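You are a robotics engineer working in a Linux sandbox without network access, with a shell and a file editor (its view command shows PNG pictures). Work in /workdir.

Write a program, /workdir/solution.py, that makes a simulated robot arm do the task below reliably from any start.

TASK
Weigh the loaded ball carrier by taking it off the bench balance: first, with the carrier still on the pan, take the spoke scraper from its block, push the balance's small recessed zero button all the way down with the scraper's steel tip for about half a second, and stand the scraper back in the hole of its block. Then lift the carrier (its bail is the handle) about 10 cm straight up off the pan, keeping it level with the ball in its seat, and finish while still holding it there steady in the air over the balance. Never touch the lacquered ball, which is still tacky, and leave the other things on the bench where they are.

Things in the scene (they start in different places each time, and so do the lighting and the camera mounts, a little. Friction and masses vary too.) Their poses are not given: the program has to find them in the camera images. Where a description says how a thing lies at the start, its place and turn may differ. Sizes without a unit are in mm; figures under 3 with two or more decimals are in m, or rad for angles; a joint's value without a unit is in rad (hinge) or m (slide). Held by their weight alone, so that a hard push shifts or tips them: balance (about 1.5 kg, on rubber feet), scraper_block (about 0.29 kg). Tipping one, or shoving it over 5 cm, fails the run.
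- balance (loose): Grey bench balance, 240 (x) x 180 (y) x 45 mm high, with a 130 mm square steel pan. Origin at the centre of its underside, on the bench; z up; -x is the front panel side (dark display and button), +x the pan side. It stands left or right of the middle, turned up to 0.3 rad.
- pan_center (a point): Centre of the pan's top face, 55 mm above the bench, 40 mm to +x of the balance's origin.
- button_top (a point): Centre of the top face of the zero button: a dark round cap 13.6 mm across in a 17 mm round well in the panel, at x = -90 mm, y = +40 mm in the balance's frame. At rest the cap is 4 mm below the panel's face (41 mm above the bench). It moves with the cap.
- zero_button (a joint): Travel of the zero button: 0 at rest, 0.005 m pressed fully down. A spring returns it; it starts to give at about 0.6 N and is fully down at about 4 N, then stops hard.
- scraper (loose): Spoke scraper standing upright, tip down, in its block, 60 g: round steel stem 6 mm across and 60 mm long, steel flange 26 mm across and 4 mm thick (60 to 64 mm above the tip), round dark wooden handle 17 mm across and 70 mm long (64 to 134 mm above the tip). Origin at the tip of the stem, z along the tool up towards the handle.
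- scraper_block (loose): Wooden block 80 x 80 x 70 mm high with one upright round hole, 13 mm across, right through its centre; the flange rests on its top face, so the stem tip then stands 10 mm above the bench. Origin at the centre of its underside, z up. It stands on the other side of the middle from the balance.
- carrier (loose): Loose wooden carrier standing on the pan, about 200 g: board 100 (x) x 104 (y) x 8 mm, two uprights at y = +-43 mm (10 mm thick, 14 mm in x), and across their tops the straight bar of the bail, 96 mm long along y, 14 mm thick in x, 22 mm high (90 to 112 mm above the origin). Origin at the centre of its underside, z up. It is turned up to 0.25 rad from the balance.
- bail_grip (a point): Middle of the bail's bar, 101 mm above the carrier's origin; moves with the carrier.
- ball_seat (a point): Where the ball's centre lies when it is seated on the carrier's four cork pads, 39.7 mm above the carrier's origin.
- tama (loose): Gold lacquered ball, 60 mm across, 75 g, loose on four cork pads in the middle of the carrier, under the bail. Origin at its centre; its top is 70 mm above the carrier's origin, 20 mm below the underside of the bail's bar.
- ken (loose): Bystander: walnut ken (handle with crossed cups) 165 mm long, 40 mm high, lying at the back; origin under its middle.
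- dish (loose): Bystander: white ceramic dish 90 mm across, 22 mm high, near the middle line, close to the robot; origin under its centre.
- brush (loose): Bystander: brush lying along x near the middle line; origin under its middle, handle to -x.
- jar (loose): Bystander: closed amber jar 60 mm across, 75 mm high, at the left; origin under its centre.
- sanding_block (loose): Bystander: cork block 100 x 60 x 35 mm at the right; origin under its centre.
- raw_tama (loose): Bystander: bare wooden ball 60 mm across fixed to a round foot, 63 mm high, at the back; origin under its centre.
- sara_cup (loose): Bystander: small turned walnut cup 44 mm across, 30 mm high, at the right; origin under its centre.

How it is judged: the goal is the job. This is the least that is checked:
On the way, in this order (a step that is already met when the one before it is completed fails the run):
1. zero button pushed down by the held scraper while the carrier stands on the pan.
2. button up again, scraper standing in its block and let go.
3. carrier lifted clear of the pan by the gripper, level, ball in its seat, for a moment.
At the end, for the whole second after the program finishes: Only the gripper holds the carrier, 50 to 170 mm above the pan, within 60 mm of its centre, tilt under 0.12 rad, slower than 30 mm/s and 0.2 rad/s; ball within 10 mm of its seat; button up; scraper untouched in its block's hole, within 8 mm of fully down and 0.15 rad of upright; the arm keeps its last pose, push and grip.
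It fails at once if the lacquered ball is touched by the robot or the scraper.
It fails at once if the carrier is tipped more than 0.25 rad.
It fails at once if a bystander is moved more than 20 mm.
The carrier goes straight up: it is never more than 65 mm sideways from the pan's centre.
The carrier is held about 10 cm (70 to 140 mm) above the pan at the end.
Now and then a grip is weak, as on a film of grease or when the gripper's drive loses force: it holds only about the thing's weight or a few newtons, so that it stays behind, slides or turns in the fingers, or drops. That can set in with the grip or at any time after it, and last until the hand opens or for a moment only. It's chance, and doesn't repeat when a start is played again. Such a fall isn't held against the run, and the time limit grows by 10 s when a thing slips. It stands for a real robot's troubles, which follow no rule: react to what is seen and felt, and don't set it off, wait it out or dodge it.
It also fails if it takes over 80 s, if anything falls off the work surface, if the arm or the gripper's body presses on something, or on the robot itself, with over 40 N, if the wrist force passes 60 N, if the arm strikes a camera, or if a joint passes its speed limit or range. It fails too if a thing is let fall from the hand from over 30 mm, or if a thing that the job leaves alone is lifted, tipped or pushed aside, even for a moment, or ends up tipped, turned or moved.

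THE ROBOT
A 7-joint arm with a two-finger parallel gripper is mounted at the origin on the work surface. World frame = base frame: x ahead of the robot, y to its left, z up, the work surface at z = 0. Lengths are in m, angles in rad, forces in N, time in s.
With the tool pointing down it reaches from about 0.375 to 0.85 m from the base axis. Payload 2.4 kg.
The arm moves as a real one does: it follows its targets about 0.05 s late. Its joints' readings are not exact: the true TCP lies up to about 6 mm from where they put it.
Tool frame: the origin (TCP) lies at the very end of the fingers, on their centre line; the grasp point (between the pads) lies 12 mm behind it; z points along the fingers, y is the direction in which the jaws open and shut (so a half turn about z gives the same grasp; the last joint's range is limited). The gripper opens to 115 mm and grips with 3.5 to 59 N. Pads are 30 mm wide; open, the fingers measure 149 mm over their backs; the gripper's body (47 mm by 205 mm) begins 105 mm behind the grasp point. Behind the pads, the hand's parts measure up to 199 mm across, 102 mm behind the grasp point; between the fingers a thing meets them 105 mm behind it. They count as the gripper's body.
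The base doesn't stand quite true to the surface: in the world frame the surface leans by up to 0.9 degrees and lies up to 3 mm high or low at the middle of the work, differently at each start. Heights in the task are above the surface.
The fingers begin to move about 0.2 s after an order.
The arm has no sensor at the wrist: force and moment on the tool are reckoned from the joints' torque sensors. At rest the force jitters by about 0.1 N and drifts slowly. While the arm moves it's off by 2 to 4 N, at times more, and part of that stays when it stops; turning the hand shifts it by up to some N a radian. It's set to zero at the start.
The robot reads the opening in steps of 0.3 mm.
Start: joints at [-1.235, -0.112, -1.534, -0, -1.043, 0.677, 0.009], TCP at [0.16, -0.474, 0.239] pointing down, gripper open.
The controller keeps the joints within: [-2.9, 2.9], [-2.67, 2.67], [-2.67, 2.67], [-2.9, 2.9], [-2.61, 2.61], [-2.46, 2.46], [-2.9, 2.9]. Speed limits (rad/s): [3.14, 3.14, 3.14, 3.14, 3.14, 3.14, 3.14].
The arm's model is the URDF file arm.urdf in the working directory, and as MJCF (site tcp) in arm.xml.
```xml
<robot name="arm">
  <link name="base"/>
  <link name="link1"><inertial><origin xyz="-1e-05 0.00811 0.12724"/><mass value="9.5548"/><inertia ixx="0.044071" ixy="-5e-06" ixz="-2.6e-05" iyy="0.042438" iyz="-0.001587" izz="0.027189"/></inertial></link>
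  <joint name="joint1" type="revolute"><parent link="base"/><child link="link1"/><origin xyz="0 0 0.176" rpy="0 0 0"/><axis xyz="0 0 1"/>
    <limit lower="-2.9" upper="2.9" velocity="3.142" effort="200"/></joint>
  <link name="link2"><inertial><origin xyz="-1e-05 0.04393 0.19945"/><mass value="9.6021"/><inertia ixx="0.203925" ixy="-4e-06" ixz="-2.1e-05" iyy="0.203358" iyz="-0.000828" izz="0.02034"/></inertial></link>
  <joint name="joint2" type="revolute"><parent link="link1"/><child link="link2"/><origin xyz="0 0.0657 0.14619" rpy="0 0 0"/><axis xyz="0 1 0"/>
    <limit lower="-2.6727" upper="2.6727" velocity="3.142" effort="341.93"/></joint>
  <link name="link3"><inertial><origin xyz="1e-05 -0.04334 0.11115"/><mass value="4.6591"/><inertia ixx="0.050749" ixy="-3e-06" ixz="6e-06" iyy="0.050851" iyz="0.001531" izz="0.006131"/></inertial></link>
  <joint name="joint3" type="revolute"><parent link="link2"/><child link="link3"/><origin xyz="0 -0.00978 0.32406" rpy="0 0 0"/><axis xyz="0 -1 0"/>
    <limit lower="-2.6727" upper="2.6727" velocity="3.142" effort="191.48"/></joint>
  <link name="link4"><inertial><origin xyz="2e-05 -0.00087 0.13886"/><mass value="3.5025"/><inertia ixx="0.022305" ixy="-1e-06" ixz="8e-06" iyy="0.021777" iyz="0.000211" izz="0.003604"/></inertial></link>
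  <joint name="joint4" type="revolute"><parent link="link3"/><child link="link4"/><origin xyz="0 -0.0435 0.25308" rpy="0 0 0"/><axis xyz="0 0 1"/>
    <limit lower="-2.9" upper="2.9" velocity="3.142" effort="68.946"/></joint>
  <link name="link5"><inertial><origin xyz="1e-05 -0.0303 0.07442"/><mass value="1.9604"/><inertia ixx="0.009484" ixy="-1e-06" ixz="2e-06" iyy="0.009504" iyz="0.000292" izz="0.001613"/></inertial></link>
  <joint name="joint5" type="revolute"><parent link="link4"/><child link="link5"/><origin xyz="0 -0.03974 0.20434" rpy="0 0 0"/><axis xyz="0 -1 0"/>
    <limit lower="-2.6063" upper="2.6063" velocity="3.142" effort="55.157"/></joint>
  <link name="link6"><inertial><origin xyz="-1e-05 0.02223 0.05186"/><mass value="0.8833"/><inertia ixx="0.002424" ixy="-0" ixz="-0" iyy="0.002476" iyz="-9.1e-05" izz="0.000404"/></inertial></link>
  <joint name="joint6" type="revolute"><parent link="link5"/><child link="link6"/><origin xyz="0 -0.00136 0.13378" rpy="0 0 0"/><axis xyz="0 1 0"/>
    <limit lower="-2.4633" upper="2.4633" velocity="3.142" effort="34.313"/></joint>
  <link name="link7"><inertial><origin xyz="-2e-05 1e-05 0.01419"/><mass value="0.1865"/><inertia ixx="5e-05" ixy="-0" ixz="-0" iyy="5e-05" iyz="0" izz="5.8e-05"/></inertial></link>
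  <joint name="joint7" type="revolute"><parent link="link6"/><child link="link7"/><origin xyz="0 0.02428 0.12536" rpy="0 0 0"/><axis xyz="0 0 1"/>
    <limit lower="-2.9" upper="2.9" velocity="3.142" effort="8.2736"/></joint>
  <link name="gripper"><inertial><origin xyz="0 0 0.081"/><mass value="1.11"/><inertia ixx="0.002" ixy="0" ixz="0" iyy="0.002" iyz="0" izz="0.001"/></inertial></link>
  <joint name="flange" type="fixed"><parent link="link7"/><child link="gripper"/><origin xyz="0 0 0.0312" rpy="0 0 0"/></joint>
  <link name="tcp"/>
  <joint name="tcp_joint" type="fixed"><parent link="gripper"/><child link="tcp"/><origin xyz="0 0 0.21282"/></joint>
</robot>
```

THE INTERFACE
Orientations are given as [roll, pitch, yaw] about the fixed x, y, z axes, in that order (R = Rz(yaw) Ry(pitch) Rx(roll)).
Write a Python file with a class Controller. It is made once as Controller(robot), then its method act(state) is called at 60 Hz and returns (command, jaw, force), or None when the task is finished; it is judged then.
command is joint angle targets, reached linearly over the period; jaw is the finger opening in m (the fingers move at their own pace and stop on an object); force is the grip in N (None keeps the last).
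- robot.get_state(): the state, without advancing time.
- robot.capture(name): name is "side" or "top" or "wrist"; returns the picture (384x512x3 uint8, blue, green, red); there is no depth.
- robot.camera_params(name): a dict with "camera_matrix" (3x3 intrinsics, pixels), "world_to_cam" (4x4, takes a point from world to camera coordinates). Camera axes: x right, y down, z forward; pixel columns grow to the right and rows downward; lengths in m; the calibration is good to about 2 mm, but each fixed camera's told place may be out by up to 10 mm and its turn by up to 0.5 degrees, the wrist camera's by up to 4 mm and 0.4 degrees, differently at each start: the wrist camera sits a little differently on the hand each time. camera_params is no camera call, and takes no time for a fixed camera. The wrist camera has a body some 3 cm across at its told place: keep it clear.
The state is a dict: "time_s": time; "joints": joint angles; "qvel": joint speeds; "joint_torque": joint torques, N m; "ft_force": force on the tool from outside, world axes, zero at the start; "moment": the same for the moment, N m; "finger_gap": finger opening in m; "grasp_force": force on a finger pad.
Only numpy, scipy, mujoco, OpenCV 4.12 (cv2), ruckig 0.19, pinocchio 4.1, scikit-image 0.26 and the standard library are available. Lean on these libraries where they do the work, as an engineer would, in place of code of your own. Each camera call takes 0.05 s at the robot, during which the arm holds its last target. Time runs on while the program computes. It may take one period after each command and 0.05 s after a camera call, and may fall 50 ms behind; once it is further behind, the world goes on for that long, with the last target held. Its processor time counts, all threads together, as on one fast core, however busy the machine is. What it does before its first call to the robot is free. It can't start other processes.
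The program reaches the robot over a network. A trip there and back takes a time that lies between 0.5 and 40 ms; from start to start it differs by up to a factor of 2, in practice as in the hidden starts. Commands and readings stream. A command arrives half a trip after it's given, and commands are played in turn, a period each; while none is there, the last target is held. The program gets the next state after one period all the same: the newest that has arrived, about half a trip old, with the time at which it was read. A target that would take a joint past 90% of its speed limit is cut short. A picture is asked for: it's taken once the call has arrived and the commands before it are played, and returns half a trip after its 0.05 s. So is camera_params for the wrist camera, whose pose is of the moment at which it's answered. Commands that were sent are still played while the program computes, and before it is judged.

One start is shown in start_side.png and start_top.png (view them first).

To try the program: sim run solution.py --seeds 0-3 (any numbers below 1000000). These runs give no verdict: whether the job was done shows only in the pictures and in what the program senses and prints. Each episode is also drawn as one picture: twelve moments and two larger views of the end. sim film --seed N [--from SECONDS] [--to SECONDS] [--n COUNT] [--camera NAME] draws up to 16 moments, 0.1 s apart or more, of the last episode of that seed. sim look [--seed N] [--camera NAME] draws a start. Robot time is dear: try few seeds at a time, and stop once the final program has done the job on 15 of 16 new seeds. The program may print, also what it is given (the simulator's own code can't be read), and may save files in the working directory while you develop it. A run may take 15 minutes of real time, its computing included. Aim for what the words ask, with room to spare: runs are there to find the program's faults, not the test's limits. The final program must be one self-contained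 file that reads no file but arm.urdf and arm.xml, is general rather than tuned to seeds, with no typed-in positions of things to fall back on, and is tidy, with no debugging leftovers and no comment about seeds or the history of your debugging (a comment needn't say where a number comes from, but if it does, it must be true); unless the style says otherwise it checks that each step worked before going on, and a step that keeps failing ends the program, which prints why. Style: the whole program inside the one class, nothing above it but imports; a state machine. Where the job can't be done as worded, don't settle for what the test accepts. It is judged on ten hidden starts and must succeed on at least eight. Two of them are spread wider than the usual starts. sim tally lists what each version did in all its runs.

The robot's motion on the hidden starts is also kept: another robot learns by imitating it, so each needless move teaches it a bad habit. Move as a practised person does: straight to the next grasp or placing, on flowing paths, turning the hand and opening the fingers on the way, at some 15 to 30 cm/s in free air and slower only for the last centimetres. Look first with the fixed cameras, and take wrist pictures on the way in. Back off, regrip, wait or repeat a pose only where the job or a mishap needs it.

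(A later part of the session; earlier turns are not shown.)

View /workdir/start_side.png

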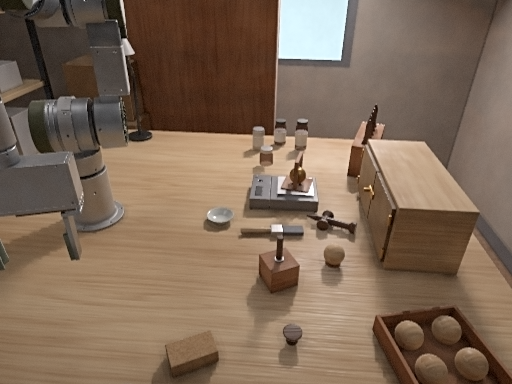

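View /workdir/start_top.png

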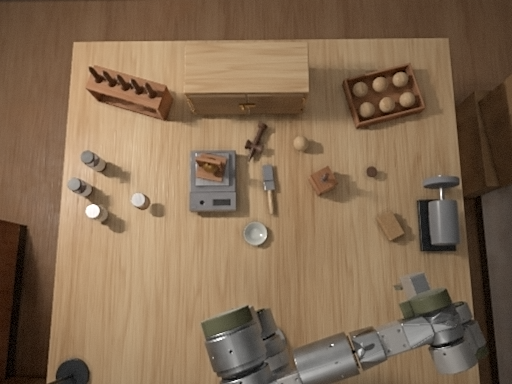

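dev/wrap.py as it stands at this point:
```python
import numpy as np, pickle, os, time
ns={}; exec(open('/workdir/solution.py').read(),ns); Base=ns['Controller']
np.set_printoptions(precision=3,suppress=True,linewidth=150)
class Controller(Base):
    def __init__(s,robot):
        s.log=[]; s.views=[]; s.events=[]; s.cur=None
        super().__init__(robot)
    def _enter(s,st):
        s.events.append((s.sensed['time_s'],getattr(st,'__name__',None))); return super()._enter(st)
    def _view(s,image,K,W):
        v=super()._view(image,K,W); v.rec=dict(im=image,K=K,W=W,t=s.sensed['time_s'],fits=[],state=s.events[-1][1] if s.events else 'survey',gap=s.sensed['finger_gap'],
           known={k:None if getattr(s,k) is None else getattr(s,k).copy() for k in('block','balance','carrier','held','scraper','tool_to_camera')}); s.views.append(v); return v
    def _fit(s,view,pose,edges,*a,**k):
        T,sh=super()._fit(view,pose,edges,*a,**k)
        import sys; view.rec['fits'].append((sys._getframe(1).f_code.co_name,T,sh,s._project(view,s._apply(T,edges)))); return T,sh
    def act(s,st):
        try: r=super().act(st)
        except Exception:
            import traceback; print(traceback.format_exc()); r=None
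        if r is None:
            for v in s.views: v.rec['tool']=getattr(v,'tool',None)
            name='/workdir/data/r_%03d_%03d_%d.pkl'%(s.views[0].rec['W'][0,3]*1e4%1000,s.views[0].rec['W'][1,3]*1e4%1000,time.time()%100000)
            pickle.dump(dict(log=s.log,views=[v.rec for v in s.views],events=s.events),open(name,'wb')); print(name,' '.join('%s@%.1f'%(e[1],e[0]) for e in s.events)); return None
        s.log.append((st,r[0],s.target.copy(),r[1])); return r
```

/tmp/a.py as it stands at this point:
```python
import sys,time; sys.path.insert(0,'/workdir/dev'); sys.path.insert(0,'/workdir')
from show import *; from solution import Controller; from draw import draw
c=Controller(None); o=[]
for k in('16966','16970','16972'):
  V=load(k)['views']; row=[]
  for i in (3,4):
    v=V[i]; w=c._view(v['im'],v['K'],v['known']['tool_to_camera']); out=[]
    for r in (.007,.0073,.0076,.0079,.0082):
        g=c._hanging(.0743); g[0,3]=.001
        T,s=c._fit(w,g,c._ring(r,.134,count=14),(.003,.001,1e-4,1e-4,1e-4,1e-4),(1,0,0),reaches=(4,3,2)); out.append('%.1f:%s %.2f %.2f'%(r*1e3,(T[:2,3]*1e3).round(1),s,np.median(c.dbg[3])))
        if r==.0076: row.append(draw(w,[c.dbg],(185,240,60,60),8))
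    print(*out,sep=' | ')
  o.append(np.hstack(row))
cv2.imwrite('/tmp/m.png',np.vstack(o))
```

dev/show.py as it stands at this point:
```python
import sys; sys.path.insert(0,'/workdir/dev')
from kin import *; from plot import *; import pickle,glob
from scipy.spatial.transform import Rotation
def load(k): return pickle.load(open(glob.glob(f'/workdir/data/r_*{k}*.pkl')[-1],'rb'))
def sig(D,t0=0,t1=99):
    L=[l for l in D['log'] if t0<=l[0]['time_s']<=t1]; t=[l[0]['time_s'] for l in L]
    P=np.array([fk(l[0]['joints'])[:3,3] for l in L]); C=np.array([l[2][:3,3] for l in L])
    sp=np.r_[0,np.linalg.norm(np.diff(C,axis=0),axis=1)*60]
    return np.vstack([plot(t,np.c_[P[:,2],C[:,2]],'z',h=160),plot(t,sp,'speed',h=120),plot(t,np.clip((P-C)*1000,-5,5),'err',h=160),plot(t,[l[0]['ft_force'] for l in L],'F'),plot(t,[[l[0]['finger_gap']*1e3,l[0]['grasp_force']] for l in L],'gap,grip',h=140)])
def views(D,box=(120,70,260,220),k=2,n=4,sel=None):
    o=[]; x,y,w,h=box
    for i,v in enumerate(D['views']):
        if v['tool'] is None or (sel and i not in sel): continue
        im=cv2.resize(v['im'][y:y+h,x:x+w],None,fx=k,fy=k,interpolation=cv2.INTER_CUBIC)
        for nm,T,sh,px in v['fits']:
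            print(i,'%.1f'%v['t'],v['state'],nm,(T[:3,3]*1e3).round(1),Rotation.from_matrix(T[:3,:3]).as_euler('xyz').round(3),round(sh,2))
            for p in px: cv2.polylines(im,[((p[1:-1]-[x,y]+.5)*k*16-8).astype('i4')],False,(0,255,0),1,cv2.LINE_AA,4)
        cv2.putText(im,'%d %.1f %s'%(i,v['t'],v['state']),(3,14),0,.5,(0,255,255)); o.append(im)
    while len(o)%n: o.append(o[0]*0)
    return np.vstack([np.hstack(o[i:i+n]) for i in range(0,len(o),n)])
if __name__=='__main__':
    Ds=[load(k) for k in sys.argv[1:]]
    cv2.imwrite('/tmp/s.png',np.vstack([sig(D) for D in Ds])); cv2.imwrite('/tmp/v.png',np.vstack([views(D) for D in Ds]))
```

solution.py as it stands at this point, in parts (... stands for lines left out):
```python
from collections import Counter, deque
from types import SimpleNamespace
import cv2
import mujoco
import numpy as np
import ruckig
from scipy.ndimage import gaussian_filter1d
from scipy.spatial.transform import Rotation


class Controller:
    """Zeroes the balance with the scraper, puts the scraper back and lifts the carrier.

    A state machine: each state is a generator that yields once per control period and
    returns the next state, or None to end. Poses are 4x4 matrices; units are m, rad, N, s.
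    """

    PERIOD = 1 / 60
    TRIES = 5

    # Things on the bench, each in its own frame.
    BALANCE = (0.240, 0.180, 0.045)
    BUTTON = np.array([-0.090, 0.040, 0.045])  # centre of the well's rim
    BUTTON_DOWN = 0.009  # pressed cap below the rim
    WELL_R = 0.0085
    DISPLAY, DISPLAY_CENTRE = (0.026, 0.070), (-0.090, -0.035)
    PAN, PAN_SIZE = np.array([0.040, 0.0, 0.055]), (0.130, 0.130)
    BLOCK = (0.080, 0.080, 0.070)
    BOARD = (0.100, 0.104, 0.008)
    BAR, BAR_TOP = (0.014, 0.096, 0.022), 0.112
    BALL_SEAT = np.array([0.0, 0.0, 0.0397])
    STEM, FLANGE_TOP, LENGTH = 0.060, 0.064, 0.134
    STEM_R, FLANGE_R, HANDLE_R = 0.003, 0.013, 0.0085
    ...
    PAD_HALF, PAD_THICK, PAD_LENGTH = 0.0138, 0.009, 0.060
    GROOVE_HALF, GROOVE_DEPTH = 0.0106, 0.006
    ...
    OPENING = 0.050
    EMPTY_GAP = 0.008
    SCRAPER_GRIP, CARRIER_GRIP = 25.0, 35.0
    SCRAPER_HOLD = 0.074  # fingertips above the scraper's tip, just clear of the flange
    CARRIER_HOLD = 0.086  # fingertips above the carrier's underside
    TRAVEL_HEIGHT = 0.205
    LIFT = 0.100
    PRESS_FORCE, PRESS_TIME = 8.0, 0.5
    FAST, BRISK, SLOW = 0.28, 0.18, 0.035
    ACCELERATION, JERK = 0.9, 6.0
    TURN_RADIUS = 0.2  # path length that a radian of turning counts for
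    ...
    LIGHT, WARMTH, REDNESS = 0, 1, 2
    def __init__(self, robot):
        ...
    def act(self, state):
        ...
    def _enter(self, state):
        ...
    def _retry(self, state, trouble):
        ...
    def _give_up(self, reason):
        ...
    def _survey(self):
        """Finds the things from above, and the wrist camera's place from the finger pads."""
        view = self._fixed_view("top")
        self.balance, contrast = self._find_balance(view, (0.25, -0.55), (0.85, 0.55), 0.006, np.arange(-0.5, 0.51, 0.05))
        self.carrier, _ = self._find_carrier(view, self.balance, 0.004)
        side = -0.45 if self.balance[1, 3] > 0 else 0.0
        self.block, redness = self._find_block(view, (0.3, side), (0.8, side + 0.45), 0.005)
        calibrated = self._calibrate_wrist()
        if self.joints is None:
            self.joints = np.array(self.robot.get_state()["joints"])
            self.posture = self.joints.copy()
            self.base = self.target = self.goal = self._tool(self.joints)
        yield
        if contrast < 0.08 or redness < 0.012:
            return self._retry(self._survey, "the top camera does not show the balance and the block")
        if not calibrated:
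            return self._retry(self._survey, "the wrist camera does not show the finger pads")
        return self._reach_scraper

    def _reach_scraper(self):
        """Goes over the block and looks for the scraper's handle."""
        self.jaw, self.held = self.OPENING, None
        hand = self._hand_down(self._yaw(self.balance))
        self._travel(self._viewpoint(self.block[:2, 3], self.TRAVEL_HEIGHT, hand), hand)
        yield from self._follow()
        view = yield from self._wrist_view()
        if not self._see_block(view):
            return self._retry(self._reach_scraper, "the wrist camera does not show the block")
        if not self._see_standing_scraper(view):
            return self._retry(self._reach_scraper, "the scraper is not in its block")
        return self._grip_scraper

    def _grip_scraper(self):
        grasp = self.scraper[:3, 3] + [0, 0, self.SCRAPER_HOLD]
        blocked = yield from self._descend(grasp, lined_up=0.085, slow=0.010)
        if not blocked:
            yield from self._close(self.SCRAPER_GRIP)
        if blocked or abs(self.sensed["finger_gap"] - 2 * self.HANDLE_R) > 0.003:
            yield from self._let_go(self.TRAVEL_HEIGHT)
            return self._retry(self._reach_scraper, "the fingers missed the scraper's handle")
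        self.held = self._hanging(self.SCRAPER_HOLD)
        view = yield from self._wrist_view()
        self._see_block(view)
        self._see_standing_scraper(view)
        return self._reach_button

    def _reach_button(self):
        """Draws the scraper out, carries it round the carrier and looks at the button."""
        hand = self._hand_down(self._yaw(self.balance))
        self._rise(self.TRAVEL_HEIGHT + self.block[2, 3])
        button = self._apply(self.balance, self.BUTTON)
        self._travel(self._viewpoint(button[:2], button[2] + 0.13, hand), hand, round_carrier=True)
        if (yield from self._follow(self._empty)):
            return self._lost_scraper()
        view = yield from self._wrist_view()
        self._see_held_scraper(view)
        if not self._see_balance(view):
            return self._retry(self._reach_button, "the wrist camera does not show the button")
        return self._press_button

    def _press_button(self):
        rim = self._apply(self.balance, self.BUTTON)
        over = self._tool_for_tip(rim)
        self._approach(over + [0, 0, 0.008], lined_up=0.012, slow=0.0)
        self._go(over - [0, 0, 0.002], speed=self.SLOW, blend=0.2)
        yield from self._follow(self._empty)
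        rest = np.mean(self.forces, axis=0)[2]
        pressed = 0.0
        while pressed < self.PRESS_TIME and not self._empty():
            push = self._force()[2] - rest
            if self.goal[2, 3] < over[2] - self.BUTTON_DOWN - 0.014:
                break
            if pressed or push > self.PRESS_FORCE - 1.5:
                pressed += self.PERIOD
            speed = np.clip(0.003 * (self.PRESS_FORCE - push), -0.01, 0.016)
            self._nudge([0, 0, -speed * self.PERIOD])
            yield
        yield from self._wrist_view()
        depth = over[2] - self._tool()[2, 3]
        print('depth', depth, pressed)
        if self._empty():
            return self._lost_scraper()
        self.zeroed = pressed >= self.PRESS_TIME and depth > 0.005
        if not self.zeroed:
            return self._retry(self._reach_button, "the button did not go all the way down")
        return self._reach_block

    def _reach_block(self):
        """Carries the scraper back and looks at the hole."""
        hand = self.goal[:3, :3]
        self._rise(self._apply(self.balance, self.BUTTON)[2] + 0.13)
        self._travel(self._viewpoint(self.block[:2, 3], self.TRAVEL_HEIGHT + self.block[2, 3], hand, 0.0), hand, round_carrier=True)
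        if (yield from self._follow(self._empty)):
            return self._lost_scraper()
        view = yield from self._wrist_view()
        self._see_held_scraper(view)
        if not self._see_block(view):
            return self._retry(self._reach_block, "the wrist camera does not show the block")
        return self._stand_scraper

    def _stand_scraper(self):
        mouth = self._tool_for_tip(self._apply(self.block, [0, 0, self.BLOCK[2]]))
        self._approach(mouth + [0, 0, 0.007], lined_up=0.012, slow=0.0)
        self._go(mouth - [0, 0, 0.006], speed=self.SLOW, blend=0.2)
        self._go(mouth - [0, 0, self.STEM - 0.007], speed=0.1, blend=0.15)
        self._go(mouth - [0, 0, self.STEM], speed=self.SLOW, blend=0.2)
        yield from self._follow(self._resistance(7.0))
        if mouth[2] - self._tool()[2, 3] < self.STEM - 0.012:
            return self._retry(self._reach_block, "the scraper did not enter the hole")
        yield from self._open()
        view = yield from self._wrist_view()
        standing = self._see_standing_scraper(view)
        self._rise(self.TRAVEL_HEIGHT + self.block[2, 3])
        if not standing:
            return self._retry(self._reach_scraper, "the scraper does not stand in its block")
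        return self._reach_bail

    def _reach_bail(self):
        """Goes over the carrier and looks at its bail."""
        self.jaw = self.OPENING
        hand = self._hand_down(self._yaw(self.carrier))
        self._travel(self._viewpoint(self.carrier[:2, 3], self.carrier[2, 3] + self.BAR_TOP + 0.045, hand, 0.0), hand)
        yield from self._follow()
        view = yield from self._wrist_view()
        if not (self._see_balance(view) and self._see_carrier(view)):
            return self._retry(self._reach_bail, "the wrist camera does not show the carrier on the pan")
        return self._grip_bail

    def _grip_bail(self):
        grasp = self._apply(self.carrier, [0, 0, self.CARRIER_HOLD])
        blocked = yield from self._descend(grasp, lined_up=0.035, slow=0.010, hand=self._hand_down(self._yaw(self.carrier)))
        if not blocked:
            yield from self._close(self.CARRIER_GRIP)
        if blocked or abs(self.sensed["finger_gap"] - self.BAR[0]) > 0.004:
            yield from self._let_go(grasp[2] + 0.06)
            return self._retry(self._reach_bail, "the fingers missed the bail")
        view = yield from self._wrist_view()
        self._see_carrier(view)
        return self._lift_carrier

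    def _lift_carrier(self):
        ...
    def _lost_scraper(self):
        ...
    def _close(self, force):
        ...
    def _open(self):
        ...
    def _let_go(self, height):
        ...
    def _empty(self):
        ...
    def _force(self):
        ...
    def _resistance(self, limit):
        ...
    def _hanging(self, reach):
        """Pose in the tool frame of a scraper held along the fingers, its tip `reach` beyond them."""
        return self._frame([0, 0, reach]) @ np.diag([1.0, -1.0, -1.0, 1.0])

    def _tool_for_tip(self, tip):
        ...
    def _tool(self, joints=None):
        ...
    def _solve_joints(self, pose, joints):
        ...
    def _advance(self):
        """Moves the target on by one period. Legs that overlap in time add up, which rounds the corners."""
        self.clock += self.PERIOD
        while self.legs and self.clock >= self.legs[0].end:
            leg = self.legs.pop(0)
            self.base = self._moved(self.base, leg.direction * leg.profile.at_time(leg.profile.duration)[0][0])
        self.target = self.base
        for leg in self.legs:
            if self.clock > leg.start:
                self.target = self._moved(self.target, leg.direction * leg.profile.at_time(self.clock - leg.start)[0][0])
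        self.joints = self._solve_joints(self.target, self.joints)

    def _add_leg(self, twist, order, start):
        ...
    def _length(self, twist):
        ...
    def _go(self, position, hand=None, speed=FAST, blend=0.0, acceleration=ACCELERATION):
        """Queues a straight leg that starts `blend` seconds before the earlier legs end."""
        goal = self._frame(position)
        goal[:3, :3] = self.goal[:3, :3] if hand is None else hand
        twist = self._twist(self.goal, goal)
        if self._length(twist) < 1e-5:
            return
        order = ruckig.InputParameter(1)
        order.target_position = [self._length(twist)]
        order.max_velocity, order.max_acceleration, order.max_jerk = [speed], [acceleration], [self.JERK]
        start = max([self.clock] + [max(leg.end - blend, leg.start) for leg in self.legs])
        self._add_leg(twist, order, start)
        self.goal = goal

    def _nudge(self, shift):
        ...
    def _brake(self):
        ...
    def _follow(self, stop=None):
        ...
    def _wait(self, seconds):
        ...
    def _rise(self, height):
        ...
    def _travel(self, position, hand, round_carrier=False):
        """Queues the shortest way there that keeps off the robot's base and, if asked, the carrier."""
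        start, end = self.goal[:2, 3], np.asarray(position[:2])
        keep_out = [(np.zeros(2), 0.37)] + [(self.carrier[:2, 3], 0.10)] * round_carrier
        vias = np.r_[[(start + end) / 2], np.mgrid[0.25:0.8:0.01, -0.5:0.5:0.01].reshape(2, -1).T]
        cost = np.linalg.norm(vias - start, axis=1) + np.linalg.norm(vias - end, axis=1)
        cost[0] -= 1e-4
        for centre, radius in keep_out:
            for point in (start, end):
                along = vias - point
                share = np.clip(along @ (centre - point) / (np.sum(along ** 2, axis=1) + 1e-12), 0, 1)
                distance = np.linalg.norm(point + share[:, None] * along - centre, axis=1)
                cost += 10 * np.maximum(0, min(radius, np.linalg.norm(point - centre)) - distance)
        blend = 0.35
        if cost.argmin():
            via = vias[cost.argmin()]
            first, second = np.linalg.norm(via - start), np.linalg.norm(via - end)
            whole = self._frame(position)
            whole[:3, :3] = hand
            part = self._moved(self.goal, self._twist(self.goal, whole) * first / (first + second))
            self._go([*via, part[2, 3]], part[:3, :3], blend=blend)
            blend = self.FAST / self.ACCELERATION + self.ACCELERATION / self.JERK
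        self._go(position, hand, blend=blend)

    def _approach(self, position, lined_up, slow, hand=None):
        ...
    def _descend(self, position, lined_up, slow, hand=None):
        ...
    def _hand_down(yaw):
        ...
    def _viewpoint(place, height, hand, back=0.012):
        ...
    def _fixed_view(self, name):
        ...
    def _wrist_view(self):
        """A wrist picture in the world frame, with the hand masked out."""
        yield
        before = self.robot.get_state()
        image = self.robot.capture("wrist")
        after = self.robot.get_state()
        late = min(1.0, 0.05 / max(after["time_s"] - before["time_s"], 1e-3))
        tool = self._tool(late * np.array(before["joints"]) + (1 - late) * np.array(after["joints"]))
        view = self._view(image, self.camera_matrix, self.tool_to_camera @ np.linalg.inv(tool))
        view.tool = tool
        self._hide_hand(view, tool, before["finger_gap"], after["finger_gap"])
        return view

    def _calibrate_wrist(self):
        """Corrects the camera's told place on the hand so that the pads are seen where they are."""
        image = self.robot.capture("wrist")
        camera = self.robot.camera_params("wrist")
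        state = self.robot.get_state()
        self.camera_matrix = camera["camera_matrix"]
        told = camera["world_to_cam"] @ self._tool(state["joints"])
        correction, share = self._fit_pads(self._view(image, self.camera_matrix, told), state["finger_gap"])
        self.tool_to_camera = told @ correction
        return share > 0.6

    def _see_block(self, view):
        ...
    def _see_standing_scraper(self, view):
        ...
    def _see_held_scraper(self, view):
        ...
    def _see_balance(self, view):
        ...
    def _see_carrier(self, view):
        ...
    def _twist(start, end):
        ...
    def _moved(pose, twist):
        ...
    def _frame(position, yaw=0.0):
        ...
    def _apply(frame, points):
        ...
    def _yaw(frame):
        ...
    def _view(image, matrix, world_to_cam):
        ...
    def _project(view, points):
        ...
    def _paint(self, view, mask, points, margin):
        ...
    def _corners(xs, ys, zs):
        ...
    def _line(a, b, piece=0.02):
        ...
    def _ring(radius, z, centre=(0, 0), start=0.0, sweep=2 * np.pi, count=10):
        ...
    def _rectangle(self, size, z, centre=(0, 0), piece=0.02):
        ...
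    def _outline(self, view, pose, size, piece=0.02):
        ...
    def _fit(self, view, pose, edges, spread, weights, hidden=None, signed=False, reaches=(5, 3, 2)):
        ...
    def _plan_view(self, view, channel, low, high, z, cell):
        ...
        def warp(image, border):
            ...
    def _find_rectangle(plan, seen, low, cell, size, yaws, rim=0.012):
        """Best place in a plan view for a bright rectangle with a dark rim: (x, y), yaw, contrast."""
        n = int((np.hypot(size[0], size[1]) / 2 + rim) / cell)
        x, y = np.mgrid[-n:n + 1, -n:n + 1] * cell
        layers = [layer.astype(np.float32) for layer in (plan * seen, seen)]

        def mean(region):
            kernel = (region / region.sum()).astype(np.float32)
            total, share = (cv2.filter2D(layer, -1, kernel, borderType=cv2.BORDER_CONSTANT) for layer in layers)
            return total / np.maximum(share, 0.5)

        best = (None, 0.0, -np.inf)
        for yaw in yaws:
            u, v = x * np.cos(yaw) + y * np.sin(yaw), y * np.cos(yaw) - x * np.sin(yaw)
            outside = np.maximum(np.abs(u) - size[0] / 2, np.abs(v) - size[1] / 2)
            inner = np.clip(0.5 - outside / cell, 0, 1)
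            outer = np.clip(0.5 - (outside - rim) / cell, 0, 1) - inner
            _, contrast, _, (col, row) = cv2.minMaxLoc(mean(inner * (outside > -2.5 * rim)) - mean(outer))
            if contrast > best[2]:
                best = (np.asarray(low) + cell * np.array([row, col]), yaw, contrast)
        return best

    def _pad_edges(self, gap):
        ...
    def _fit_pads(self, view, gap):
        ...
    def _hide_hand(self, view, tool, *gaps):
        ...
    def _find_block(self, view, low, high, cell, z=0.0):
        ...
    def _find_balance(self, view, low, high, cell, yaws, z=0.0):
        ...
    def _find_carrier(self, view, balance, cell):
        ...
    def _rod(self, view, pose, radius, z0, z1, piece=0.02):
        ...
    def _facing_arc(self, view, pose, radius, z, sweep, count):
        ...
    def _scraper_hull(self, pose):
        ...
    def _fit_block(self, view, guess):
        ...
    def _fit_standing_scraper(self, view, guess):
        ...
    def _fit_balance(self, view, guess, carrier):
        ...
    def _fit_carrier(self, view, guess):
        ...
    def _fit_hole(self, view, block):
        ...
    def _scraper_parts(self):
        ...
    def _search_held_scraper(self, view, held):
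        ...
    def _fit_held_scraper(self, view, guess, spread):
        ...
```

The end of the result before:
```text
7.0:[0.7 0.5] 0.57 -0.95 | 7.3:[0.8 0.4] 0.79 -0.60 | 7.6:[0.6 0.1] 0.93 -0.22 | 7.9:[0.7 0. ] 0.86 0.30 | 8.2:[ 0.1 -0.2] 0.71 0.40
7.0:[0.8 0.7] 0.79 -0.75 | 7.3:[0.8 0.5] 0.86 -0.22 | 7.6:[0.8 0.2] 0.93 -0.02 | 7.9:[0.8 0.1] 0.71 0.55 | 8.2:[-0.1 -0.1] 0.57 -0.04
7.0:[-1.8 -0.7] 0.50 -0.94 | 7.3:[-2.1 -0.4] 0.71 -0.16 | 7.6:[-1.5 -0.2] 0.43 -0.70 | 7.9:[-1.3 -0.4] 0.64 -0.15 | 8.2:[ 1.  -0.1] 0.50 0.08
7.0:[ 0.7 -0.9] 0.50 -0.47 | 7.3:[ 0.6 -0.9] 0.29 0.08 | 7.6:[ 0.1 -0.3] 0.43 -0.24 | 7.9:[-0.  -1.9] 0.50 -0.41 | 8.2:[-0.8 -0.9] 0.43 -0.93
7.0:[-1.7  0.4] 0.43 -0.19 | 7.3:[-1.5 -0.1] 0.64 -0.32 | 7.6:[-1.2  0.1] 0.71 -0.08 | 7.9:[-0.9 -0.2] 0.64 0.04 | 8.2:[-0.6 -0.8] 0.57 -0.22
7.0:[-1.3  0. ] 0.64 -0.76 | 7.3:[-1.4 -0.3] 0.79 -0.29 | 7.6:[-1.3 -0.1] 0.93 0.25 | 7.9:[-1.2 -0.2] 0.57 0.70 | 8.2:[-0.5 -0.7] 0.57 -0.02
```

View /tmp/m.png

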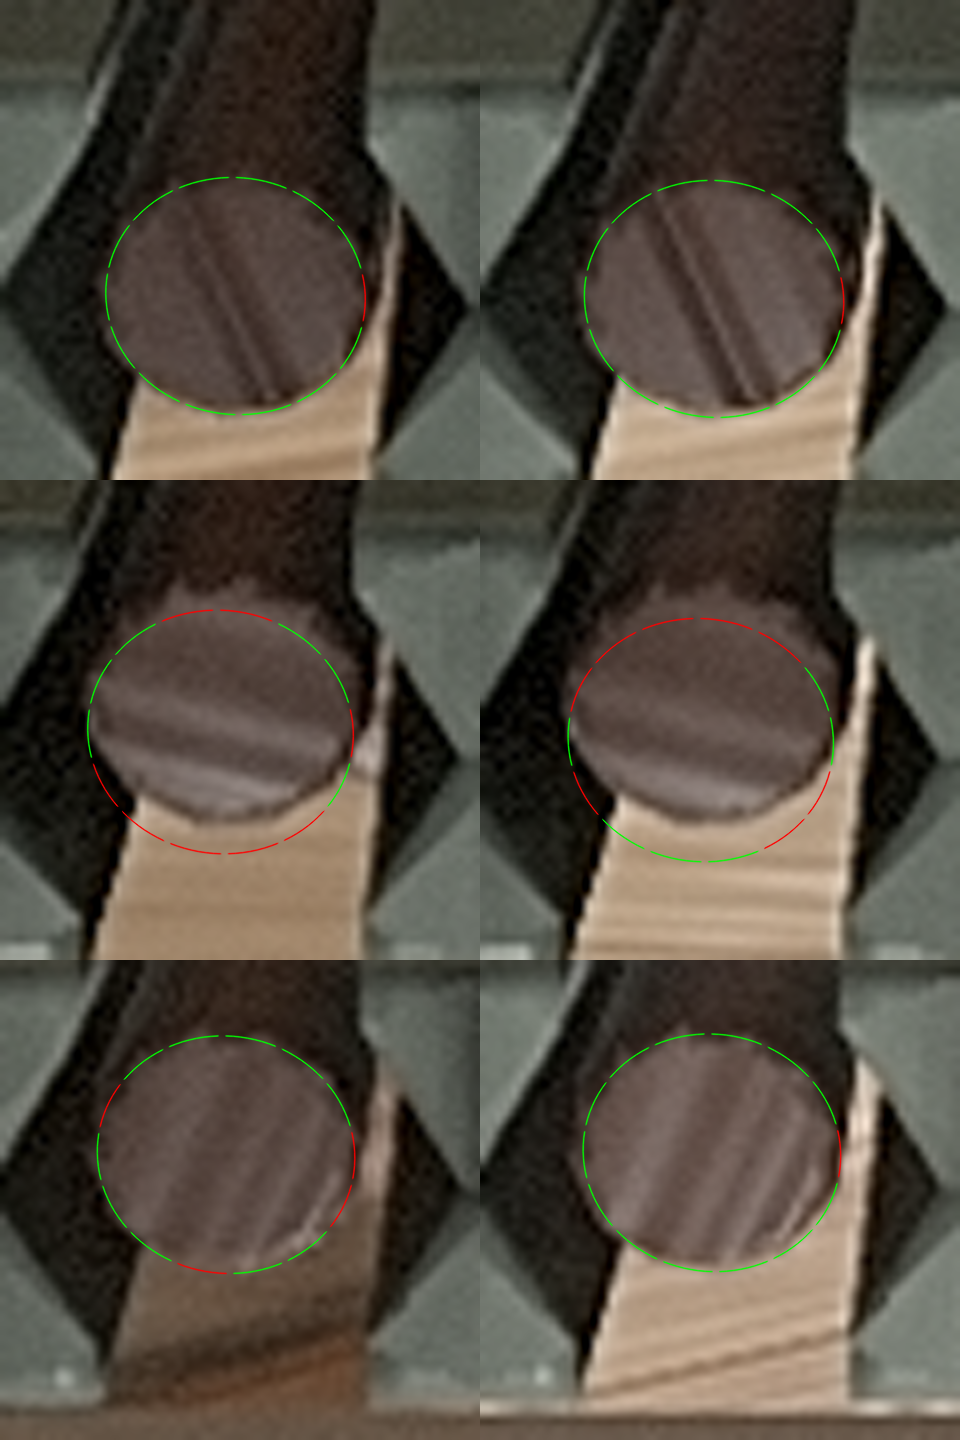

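```bash
cd /workdir; cat > solution.py <<'E'
from collections import Counter, deque
from types import SimpleNamespace

import cv2
import mujoco
import numpy as np
import ruckig
from scipy.ndimage import gaussian_filter1d
from scipy.spatial.transform import Rotation


class Controller:
    """Zeroes the balance with the scraper, puts the scraper back and lifts the carrier.

    A state machine: each state is a generator that yields once per control period and
    returns the next state, or None to end. Poses are 4x4 matrices; units are m, rad, N, s.

    survey -> reach_scraper -> grip_scraper -> reach_button -> press_button -> reach_block
    -> stand_scraper -> reach_bail -> grip_bail -> lift_carrier -> hold_carrier.
    After a slip: find_fallen_scraper, grip_fallen_scraper, set_carrier_down.
    """

    PERIOD = 1 / 60
    TRIES = 5

    # Things on the bench, each in its own frame.
    BALANCE = (0.240, 0.180, 0.045)
    BUTTON, WELL_R = np.array([-0.090, 0.040, 0.045]), 0.0085  # the rim of the button's well
    BUTTON_DOWN = 0.009  # the pressed cap below that rim
    DISPLAY, DISPLAY_CENTRE = (0.026, 0.070), (-0.090, -0.035)
    PAN, PAN_SIZE = np.array([0.040, 0.0, 0.055]), (0.130, 0.130)
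    BLOCK, HOLE_R = (0.080, 0.080, 0.070), 0.0065
    BOARD = (0.100, 0.104, 0.008)
    BAR, BAR_TOP = (0.014, 0.096, 0.022), 0.112
    BALL_SEAT, BALL_R = np.array([0.0, 0.0, 0.0397]), 0.030
    STEM, FLANGE_TOP, LENGTH = 0.060, 0.064, 0.134  # above the scraper's tip
    STEM_R, FLANGE_R, HANDLE_R, END_R = 0.003, 0.013, 0.0085, 0.0076

    # The finger pads as the wrist camera sees them.
    PAD_HALF, PAD_THICK, PAD_LENGTH = 0.0138, 0.009, 0.060
    GROOVE_HALF, GROOVE_DEPTH = 0.0106, 0.006

    # How the job is done.
    OPENING, EMPTY_GAP = 0.048, 0.008
    GRIP = 35.0
    SCRAPER_HOLD = 0.074  # fingertips above the scraper's tip
    CARRIER_HOLD = 0.085  # fingertips above the carrier's underside
    TRAVEL_HEIGHT = 0.205
    LIFT = 0.100
    PRESS_FORCE, PRESS_TIME = 8.0, 0.5
    FAST, BRISK, SLOW = 0.28, 0.18, 0.035
    ACCELERATION, JERK = 0.9, 6.0
    TURN_RADIUS = 0.2  # path length that a radian of turning counts for

    # Channels of a view's maps.
    LIGHT, WARMTH, REDNESS = 0, 1, 2

    def __init__(self, robot):
        self.robot = robot
        self.model = mujoco.MjModel.from_xml_path("arm.xml")
        self.data = mujoco.MjData(self.model)
        self.planner = ruckig.Ruckig(1)
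        self.sensed, self.forces = None, deque(maxlen=12)
        self.joints, self.jaw = None, 0.115
        self.clock, self.legs = 0.0, []
        self.base = self.target = self.goal = None  # tool pose before the queued legs, now, and after them
        self.quarter_turn = np.pi / 2
        self.camera_matrix = self.tool_to_camera = None
        self.balance = self.carrier = self.block = self.scraper = None
        self.held = None  # pose in the tool frame of what the fingers hold
        self.lost_at = None
        self.zeroed = False
        self.tries = Counter()
        self.state = self._survey()

    def act(self, state):
        self.sensed = state
        self.forces.append(np.array(state["ft_force"]))
        while self.state is not None:
            try:
                next(self.state)
            except StopIteration as ended:
                self.state = self._enter(ended.value)
            else:
                self._advance()
                return self.joints.copy(), self.jaw, self.GRIP
        return None

    def _enter(self, state):
        return None if state is None else state()

    def _say(self, text):
        print(f"{self.sensed['time_s']:.1f} s: {text}")

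    def _retry(self, state, trouble):
        self.tries[trouble] += 1
        if self.tries[trouble] >= self.TRIES:
            return self._give_up(f"{trouble}, {self.TRIES} times now")
        self._say(trouble)
        return state

    def _give_up(self, reason):
        self._say(f"stopping: {reason}")

    # ------------------------------------------------------------------ states of the job

    def _survey(self):
        """Finds the things from above, and the wrist camera's place on the hand from the finger pads."""
        view = self._fixed_view("top")
        yaws = np.arange(-0.5, 0.51, 0.05)
        self.balance, greyness = self._find_balance(view, (0.25, -0.55), (0.85, 0.55), 0.006, yaws)
        self.carrier = self._find_carrier(view, self.balance, 0.004)
        side = -0.45 if self.balance[1, 3] > 0 else 0.0
        self.block, redness = self._find_block(view, (0.3, side), (0.8, side + 0.45), 0.005)
        calibrated = self._calibrate_wrist()
        self.joints = np.array(self.robot.get_state()["joints"])
        self.base = self.target = self.goal = self._tool(self.joints)
        yield
        if greyness < 0.08 or redness < 0.012:
            return self._retry(self._survey, "the top camera does not show the balance and the block")
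        if not calibrated:
            return self._retry(self._survey, "the wrist camera does not show the finger pads")

        # Use the hand the other way round where the last joint would run out of range.
        spots = ((self._apply(self.balance, self.BUTTON), self.balance), (self.carrier[:3, 3], self.carrier))
        if max(np.arctan2(spot[1], spot[0]) - self._yaw(thing) for spot, thing in spots) + np.pi / 2 > 2.72:
            self.quarter_turn = -np.pi / 2
        return self._reach_scraper

    def _reach_scraper(self):
        """Goes over the block and looks for the scraper in it."""
        self.jaw, self.held = self.OPENING, None
        hand = self._hand_down(self.balance)
        self._travel(self._viewpoint(self.block[:2, 3], self.TRAVEL_HEIGHT, hand, 0.015), hand)
        yield from self._follow()
        view = yield from self._wrist_view()
        if not self._see_block(view, 0.006):
            return self._retry(self._reach_scraper, "the wrist camera does not show the block")
        if self._see_standing_scraper(view):
            return self._reach_bail if self.zeroed else self._grip_scraper
        return self._retry(self._reach_scraper if self.lost_at is None else self._find_fallen_scraper,
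                           "the scraper is not in its block")

    def _grip_scraper(self):
        grasp = self.scraper[:3, 3] + [0, 0, self.SCRAPER_HOLD]
        self._approach(grasp, lined_up=0.085, slow=0.010)
        if not (yield from self._arrive_and_grip(2 * self.HANDLE_R)):
            yield from self._open()
            self._rise(self.TRAVEL_HEIGHT)
            return self._retry(self._reach_scraper, "the fingers missed the scraper's handle")
        self.held = self._hanging(self._tool()[2, 3] - self.scraper[2, 3])
        self._rise(self.block[2, 3] + self.TRAVEL_HEIGHT, gently=True)
        return self._reach_button

    def _reach_button(self):
        """Carries the scraper round the carrier and looks at the button and at the scraper's tip."""
        hand = self._hand_down(self.balance)
        button = self._apply(self.balance, self.BUTTON)
        self._travel(self._viewpoint(button[:2], button[2] + 0.135, hand, 0.022), hand, round_carrier=True)
        if (yield from self._follow(self._empty)):
            return self._scraper_lost()
        view = yield from self._wrist_view()
        self._see_held_scraper(view)
        if not self._see_balance(view):
            return self._retry(self._reach_button, "the wrist camera does not show the button")
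        return self._press_button

    def _press_button(self):
        """Lowers the tip into the well, pushes by feel and checks how deep it got."""
        rim = self._apply(self.balance, self.BUTTON)
        hand = self._hand_for_upright()
        level = rim - hand @ self.held[:3, 3]
        self._approach(level + [0, 0, 0.007], lined_up=0.012, hand=hand)
        self._go(level, speed=self.SLOW, blend=0.25)
        touched = self._resistance(9.0)
        yield from self._follow(lambda: self._empty() or touched())

        # In a weak grip the scraper can slide up until its flange meets the fingertips.
        lowest = level[2] - self.BUTTON_DOWN - (self.held[2, 3] - self.FLANGE_TOP) - 0.008
        rest = np.median(self.forces, axis=0)[2]
        pressed = 0.0
        while pressed < self.PRESS_TIME - 0.1 and self.goal[2, 3] > lowest and not self._empty():
            lacking = self.PRESS_FORCE - (self._force()[2] - rest)
            if pressed or lacking < 1.5:
                pressed += self.PERIOD
            self._nudge([0, 0, -self.PERIOD * np.clip(0.003 * lacking, -0.01, 0.016)])
            yield
        if self._empty():
            return self._scraper_lost()
        view = yield from self._wrist_view()
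        self._see_held_scraper(view)
        depth = rim[2] - (view.tool @ self.held)[2, 3]
        self._rise(rim[2] + 0.135, gently=True)
        if not pressed or depth < self.BUTTON_DOWN / 2:
            return self._retry(self._reach_button, "the button did not go all the way down")
        self._say(f"balance zeroed, with the tip {1000 * depth:.1f} mm down the well")
        self.zeroed = True
        return self._reach_block

    def _reach_block(self):
        """Carries the scraper over the block and looks at the hole and at the scraper's tip."""
        hand = self.goal[:3, :3]
        if self._slanted():
            self._go(self._apply(self.block, [0, 0, self.BLOCK[2] + 0.04]) - hand @ self.held[:3, 3], speed=self.BRISK)
        else:
            height = self.block[2, 3] + self.TRAVEL_HEIGHT
            self._travel(self._viewpoint(self.block[:2, 3], height, hand, 0.008), hand, round_carrier=True)
        if (yield from self._follow(self._empty)):
            return self._scraper_lost()
        view = yield from self._wrist_view()
        self._see_held_scraper(view)
        if not self._see_block(view, 0.004 if self._slanted() else 0.0005):
            return self._retry(self._reach_block, "the wrist camera does not show the block")
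        self._see_hole(view)
        return self._stand_scraper

    def _stand_scraper(self):
        """Feeds the stem into the hole, lets go and checks that the scraper stands."""
        trouble = "the scraper did not enter the hole"
        hand = self._hand_for_upright()
        along_sight = np.r_[hand[:2, 0] / np.linalg.norm(hand[:2, 0]), 0]  # the way in which the camera is least sure
        aside = (0.0, 0.003, -0.003, 0.006, -0.006)[self.tries[trouble]] * along_sight
        mouth = self._apply(self.block, [0, 0, self.BLOCK[2]]) - hand @ self.held[:3, 3] + aside
        self._approach(mouth + [0, 0, 0.008], lined_up=0.012, hand=hand)
        self._go(mouth - [0, 0, 0.006], speed=self.SLOW, blend=0.25)
        self._go(mouth - [0, 0, self.STEM - 0.009], speed=0.11, blend=0.15)
        self._go(mouth - [0, 0, self.STEM - 0.001], speed=self.SLOW, blend=0.25)
        touched = self._resistance(7.0)
        yield from self._follow(lambda: self._empty() or touched())
        if self._empty():
            return self._scraper_lost()
        if mouth[2] - self._tool()[2, 3] < self.STEM - 0.020:
            self._rise(mouth[2] + 0.04, gently=True)
            return self._retry(self._reach_block, trouble)

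        upright = not self._slanted()
        self.lost_at = self.block[:2, 3].copy()
        yield from self._open()
        if upright and self.zeroed:
            view = yield from self._wrist_view()
            if self._see_standing_scraper(view):
                self._say("scraper back in its block")
                self._rise(self.TRAVEL_HEIGHT)
                return self._reach_bail
        self._go(self.goal[:3, 3] - 0.04 * (not upright) * hand[:, 2], speed=self.BRISK)
        self._rise(self.TRAVEL_HEIGHT + 0.02)
        yield from self._turn_to(self.goal[:3, 3], [self._hand_down(self.balance)])
        return self._reach_scraper

    def _reach_bail(self):
        """Goes over the carrier and looks at it."""
        self.jaw = self.OPENING
        hand = self._hand_down(self.carrier)
        self._travel(self._viewpoint(self.carrier[:2, 3], self.carrier[2, 3] + self.BAR_TOP + 0.04, hand, 0.0), hand)
        yield from self._follow()
        view = yield from self._wrist_view()
        if not (self._see_balance(view) and self._see_carrier(view)):
            return self._retry(self._reach_bail, "the wrist camera does not show the carrier upright on the pan")
        return self._grip_bail

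    def _grip_bail(self):
        grasp = self._apply(self.carrier, [0, 0, self.CARRIER_HOLD])
        self._approach(grasp, lined_up=0.035, slow=0.010, hand=self._hand_down(self.carrier))
        if not (yield from self._arrive_and_grip(self.BAR[0])):
            yield from self._open()
            self._rise(grasp[2] + 0.06)
            return self._retry(self._reach_bail, "the fingers missed the bail")
        view = yield from self._wrist_view()
        self._see_carrier(view)
        self.held = np.linalg.inv(view.tool) @ self.carrier
        return self._lift_carrier

    def _lift_carrier(self):
        self._rise(self.goal[2, 3] + self.LIFT, gently=True, speed=0.15)
        if (yield from self._follow(self._weak)):
            return self._retry(self._set_carrier_down, "the grip on the bail gave way")
        return self._hold_carrier

    def _hold_carrier(self):
        """Checks, as the arm settles, that the carrier hangs level and is not sliding."""
        poses = []
        for _ in range(2):
            yield from self._wait(0.15, self._weak)
            view = yield from self._wrist_view()
            pose, share = self._fit_held_carrier(view)
            poses.append(np.linalg.inv(view.tool) @ pose)
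            slid, creep = poses[-1][2, 3] - self.held[2, 3], poses[-1][2, 3] - poses[0][2, 3]
            tilt = np.arccos(pose[2, 2])
            if self._weak() or share < 0.5 or slid > 0.005 or creep > 0.002 or tilt > 0.07:
                return self._retry(self._set_carrier_down, "the carrier slipped in the fingers")
        if not self._ball_seated(view, pose):
            return self._give_up("the ball is not seen in its seat, and it may not be touched")
        height = pose[2, 3] - self._apply(self.balance, self.PAN)[2]
        self._say(f"done: carrier held {1000 * height:.0f} mm above the pan, tilt {tilt:.3f} rad, ball in its seat")
        return None

    # ------------------------------------------------------------------ states after a slip

    def _set_carrier_down(self):
        """Lowers the carrier, which may hang low in the fingers, to the pan for a fresh grip."""
        grasp = self._apply(self.carrier, [0, 0, self.CARRIER_HOLD])
        if not self._empty():
            lowest_hang = min(self.goal[2, 3], grasp[2] + self.BAR_TOP - self.CARRIER_HOLD)
            self._go([*self.goal[:2, 3], lowest_hang], speed=self.BRISK)
            self._go([*self.goal[:2, 3], grasp[2]], speed=self.SLOW, blend=0.25)
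            touched = self._resistance(8.0)
            yield from self._follow(lambda: self._empty() or touched())
        yield from self._open()
        self._rise(grasp[2] + 0.06)
        return self._reach_bail

    def _scraper_lost(self):
        """Chooses where to look first for a scraper that has left the fingers."""
        self.lost_at = (self._tool() @ self.held)[:2, 3]
        self.jaw, self.held = self.OPENING, None
        self._rise(self.TRAVEL_HEIGHT)
        over_block = np.linalg.norm(self.lost_at - self.block[:2, 3]) < 0.03
        return self._retry(self._reach_scraper if over_block else self._find_fallen_scraper,
                           "the scraper slipped out of the fingers")

    def _find_fallen_scraper(self):
        """Looks from high up around the place where the scraper was lost."""
        trouble = "the fallen scraper is not in sight"
        self.jaw = self.OPENING
        hand = self._hand_down(self.balance)
        place = self.lost_at + ((0, 0), (0, 0.12), (0, -0.12), (0.1, 0), (-0.1, 0))[self.tries[trouble]]
        spot = self._viewpoint(place, 0.28, hand, 0.02)
        spot[:2] *= max(1.0, 0.39 / np.linalg.norm(spot[:2]))
        yield from self._turn_to(spot, [hand])
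        last = None
        for _ in range(6):
            view = yield from self._wrist_view()
            self.scraper = self._find_lying_scraper(view, place)
            if self.scraper is None:
                return self._retry(self._find_fallen_scraper, trouble)
            if last is not None and self._length(self._twist(last, self.scraper)) < 0.01:
                return self._grip_fallen_scraper
            last = self.scraper
        return self._retry(self._find_fallen_scraper, "the fallen scraper is still rolling")

    def _grip_fallen_scraper(self):
        """Takes the lying scraper with the hand leaning over its handle, and turns it upright over the block."""
        handle = [0, 0, 0.106]
        tipward = -self.scraper[:3, 2] * [1, 1, 0]
        level = Rotation.from_euler("xyz", [np.pi, 0, np.arctan2(-tipward[1], -tipward[0])])
        hands = [(level * Rotation.from_euler("y", lean)).as_matrix() for lean in (0.75, 0.55, 0.35)]
        grasp = self._apply(self.scraper, handle)
        hands = [hand for hand in hands if self._hand_is_clear(grasp, hand, block=True)]
        if not (yield from self._turn_to([*grasp[:2], self.TRAVEL_HEIGHT], hands, then=grasp)):
            return self._give_up("the fallen scraper lies where the hand cannot safely take it")
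        hand = self.goal[:3, :3]
        self.jaw = 0.036
        self._go(grasp + [0, 0, 0.05], speed=self.BRISK)
        yield from self._follow(self._resistance(10.0))
        view = yield from self._wrist_view()
        pose, share = self._fit_whole_scraper(view, self.scraper, (0.005, 0.005, 0.004, 0.03, 0.03, 0.05))
        gripped = False
        if share > 0.5:
            self.scraper = pose
            grasp = self._apply(pose, handle)
            self._approach(grasp + [0, 0, 0.012], lined_up=0.015)
            self._go(grasp - [0, 0, 0.004], speed=0.015, blend=0.2)
            if (yield from self._follow(self._resistance(6.0))):
                self._go([*self.goal[:2, 3], self._tool()[2, 3] + 0.001], speed=self.SLOW)
            gripped = yield from self._arrive_and_grip(2 * self.HANDLE_R)
        if not gripped:
            yield from self._open()
            self._rise(self.TRAVEL_HEIGHT)
            return self._retry(self._find_fallen_scraper, "the fingers missed the fallen scraper")

        seen = np.linalg.inv(self._tool()) @ self.scraper
        self.held = self._moved(self._hanging(seen[2, 3]), [seen[0, 3], 0, 0, 0, np.arctan2(-seen[0, 2], -seen[2, 2]), 0])
        self._rise(self.TRAVEL_HEIGHT + 0.06, gently=True)
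        yield from self._follow()
        upright = self._hand_for_upright()
        stand = self._apply(self.block, [0, 0, self.BLOCK[2] - self.STEM])
        for turn in sorted(np.arange(-6, 6) * np.pi / 6, key=abs):
            hand = Rotation.from_euler("z", turn).as_matrix() @ upright
            end = stand - hand @ self.held[:3, 3]
            if self._hand_is_clear(end, hand) and (yield from self._turn_to([*end[:2], self.goal[2, 3]], [hand], end)):
                return self._scraper_lost() if self._empty() else self._reach_block
        return self._give_up("the hand cannot turn the fallen scraper upright over its block")

    # ------------------------------------------------------------------ fingers and touch

    def _arrive_and_grip(self, width):
        """Ends the queued descent, shutting the fingers as it ends. True if they stop on `width`."""
        blocked = self._resistance(12.0)
        if (yield from self._follow(blocked, early=0.15)):
            return False
        self.jaw = 0.0
        if (yield from self._follow(blocked)):
            return False
        gaps = deque(maxlen=4)
        for _ in range(round(1.5 / self.PERIOD)):
            yield
            gaps.append(self.sensed["finger_gap"])
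            if len(gaps) == gaps.maxlen and np.ptp(gaps) < 0.0005 and gaps[-1] < 0.03:
                break
        return abs(gaps[-1] - width) < 0.003 and not self._weak()

    def _open(self):
        self.jaw, self.held = self.OPENING, None
        yield from self._wait(1.5, lambda: self.sensed["finger_gap"] > 0.03)

    def _empty(self):
        return self.sensed["finger_gap"] < self.EMPTY_GAP

    def _weak(self):
        return self._empty() or self.sensed["grasp_force"] < 0.3 * self.GRIP

    def _force(self):
        return np.mean(list(self.forces)[-3:], axis=0)

    def _resistance(self, limit):
        """Makes a test for the tool being pushed up by `limit` more than it is now."""
        rest = np.mean(self.forces, axis=0)[2]
        return lambda: self._force()[2] - rest > limit

    def _hanging(self, reach):
        """Pose in the tool frame of a scraper held along the fingers, its tip `reach` beyond them."""
        return self._frame([0, 0, reach]) @ np.diag([1.0, -1.0, -1.0, 1.0])

    def _slanted(self):
        return -self.held[2, 2] < np.cos(0.5)

    def _hand_for_upright(self):
        """The nearest hand orientation that holds the scraper upright."""
        axis = self.goal[:3, :3] @ self.held[:3, 2]
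        if axis[2] > np.cos(0.03):
            return self.goal[:3, :3]
        return Rotation.align_vectors([0, 0, 1], axis)[0].as_matrix() @ self.goal[:3, :3]

    def _hand_down(self, thing):
        """Fingers pointing down and shutting along the x axis of `thing`."""
        return Rotation.from_euler("xyz", [np.pi, 0, self._yaw(thing) + self.quarter_turn]).as_matrix()

    def _hand_is_clear(self, position, hand, block=False):
        """Whether fingers, gripper body and wrist camera keep off the carrier and, if asked, the block."""
        camera = np.linalg.inv(self.tool_to_camera)[:3, 3]
        points = np.r_[self._corners((-0.015, 0.015), (-0.036, 0, 0.036), (0, -0.04, -0.08)),
                       self._corners((-0.025, 0.025), np.linspace(-0.105, 0.105, 7), (-0.115, -0.16, -0.21)),
                       camera + self._corners(*[(-0.025, 0.025)] * 3)] @ hand.T + position
        for thing, radius, height in [(self.carrier, 0.08, self.BAR_TOP)] + [(self.block, 0.06, self.BLOCK[2])] * block:
            local = points - thing[:3, 3]
            if np.any((np.hypot(local[:, 0], local[:, 1]) < radius) & (local[:, 2] < height + 0.01)):
                return False
        return True

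    # ------------------------------------------------------------------ motion

    def _tool(self, joints=None):
        self.data.qpos[:] = self.sensed["joints"] if joints is None else joints
        mujoco.mj_kinematics(self.model, self.data)
        return self._pose(self.data.site_xpos[0], self.data.site_xmat[0].reshape(3, 3))

    def _solve_joints(self, pose, joints):
        """Damped least squares from nearby `joints`."""
        jacobian = np.zeros((6, 7))
        for _ in range(2):
            error = self._twist(self._tool(joints), pose)
            mujoco.mj_comPos(self.model, self.data)
            mujoco.mj_jacSite(self.model, self.data, jacobian[:3], jacobian[3:], 0)
            joints = joints + jacobian.T @ np.linalg.solve(jacobian @ jacobian.T + 1e-5 * np.eye(6), error)
        return np.clip(joints, self.model.jnt_range[:, 0] + 0.03, self.model.jnt_range[:, 1] - 0.03)

    def _advance(self):
        """Moves the target on by one period. Legs that overlap in time add up, which rounds the corners."""
        self.clock += self.PERIOD
        while self.legs and self.clock >= self.legs[0].end:
            self.base = self._moved(self.base, self._progress(self.legs.pop(0), np.inf)[0])
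        self.target = self.base
        for leg in self.legs:
            self.target = self._moved(self.target, self._progress(leg, self.clock)[0])
        self.joints = self._solve_joints(self.target, self.joints)

    @staticmethod
    def _progress(leg, time):
        """Displacement and velocity of a leg at `time`."""
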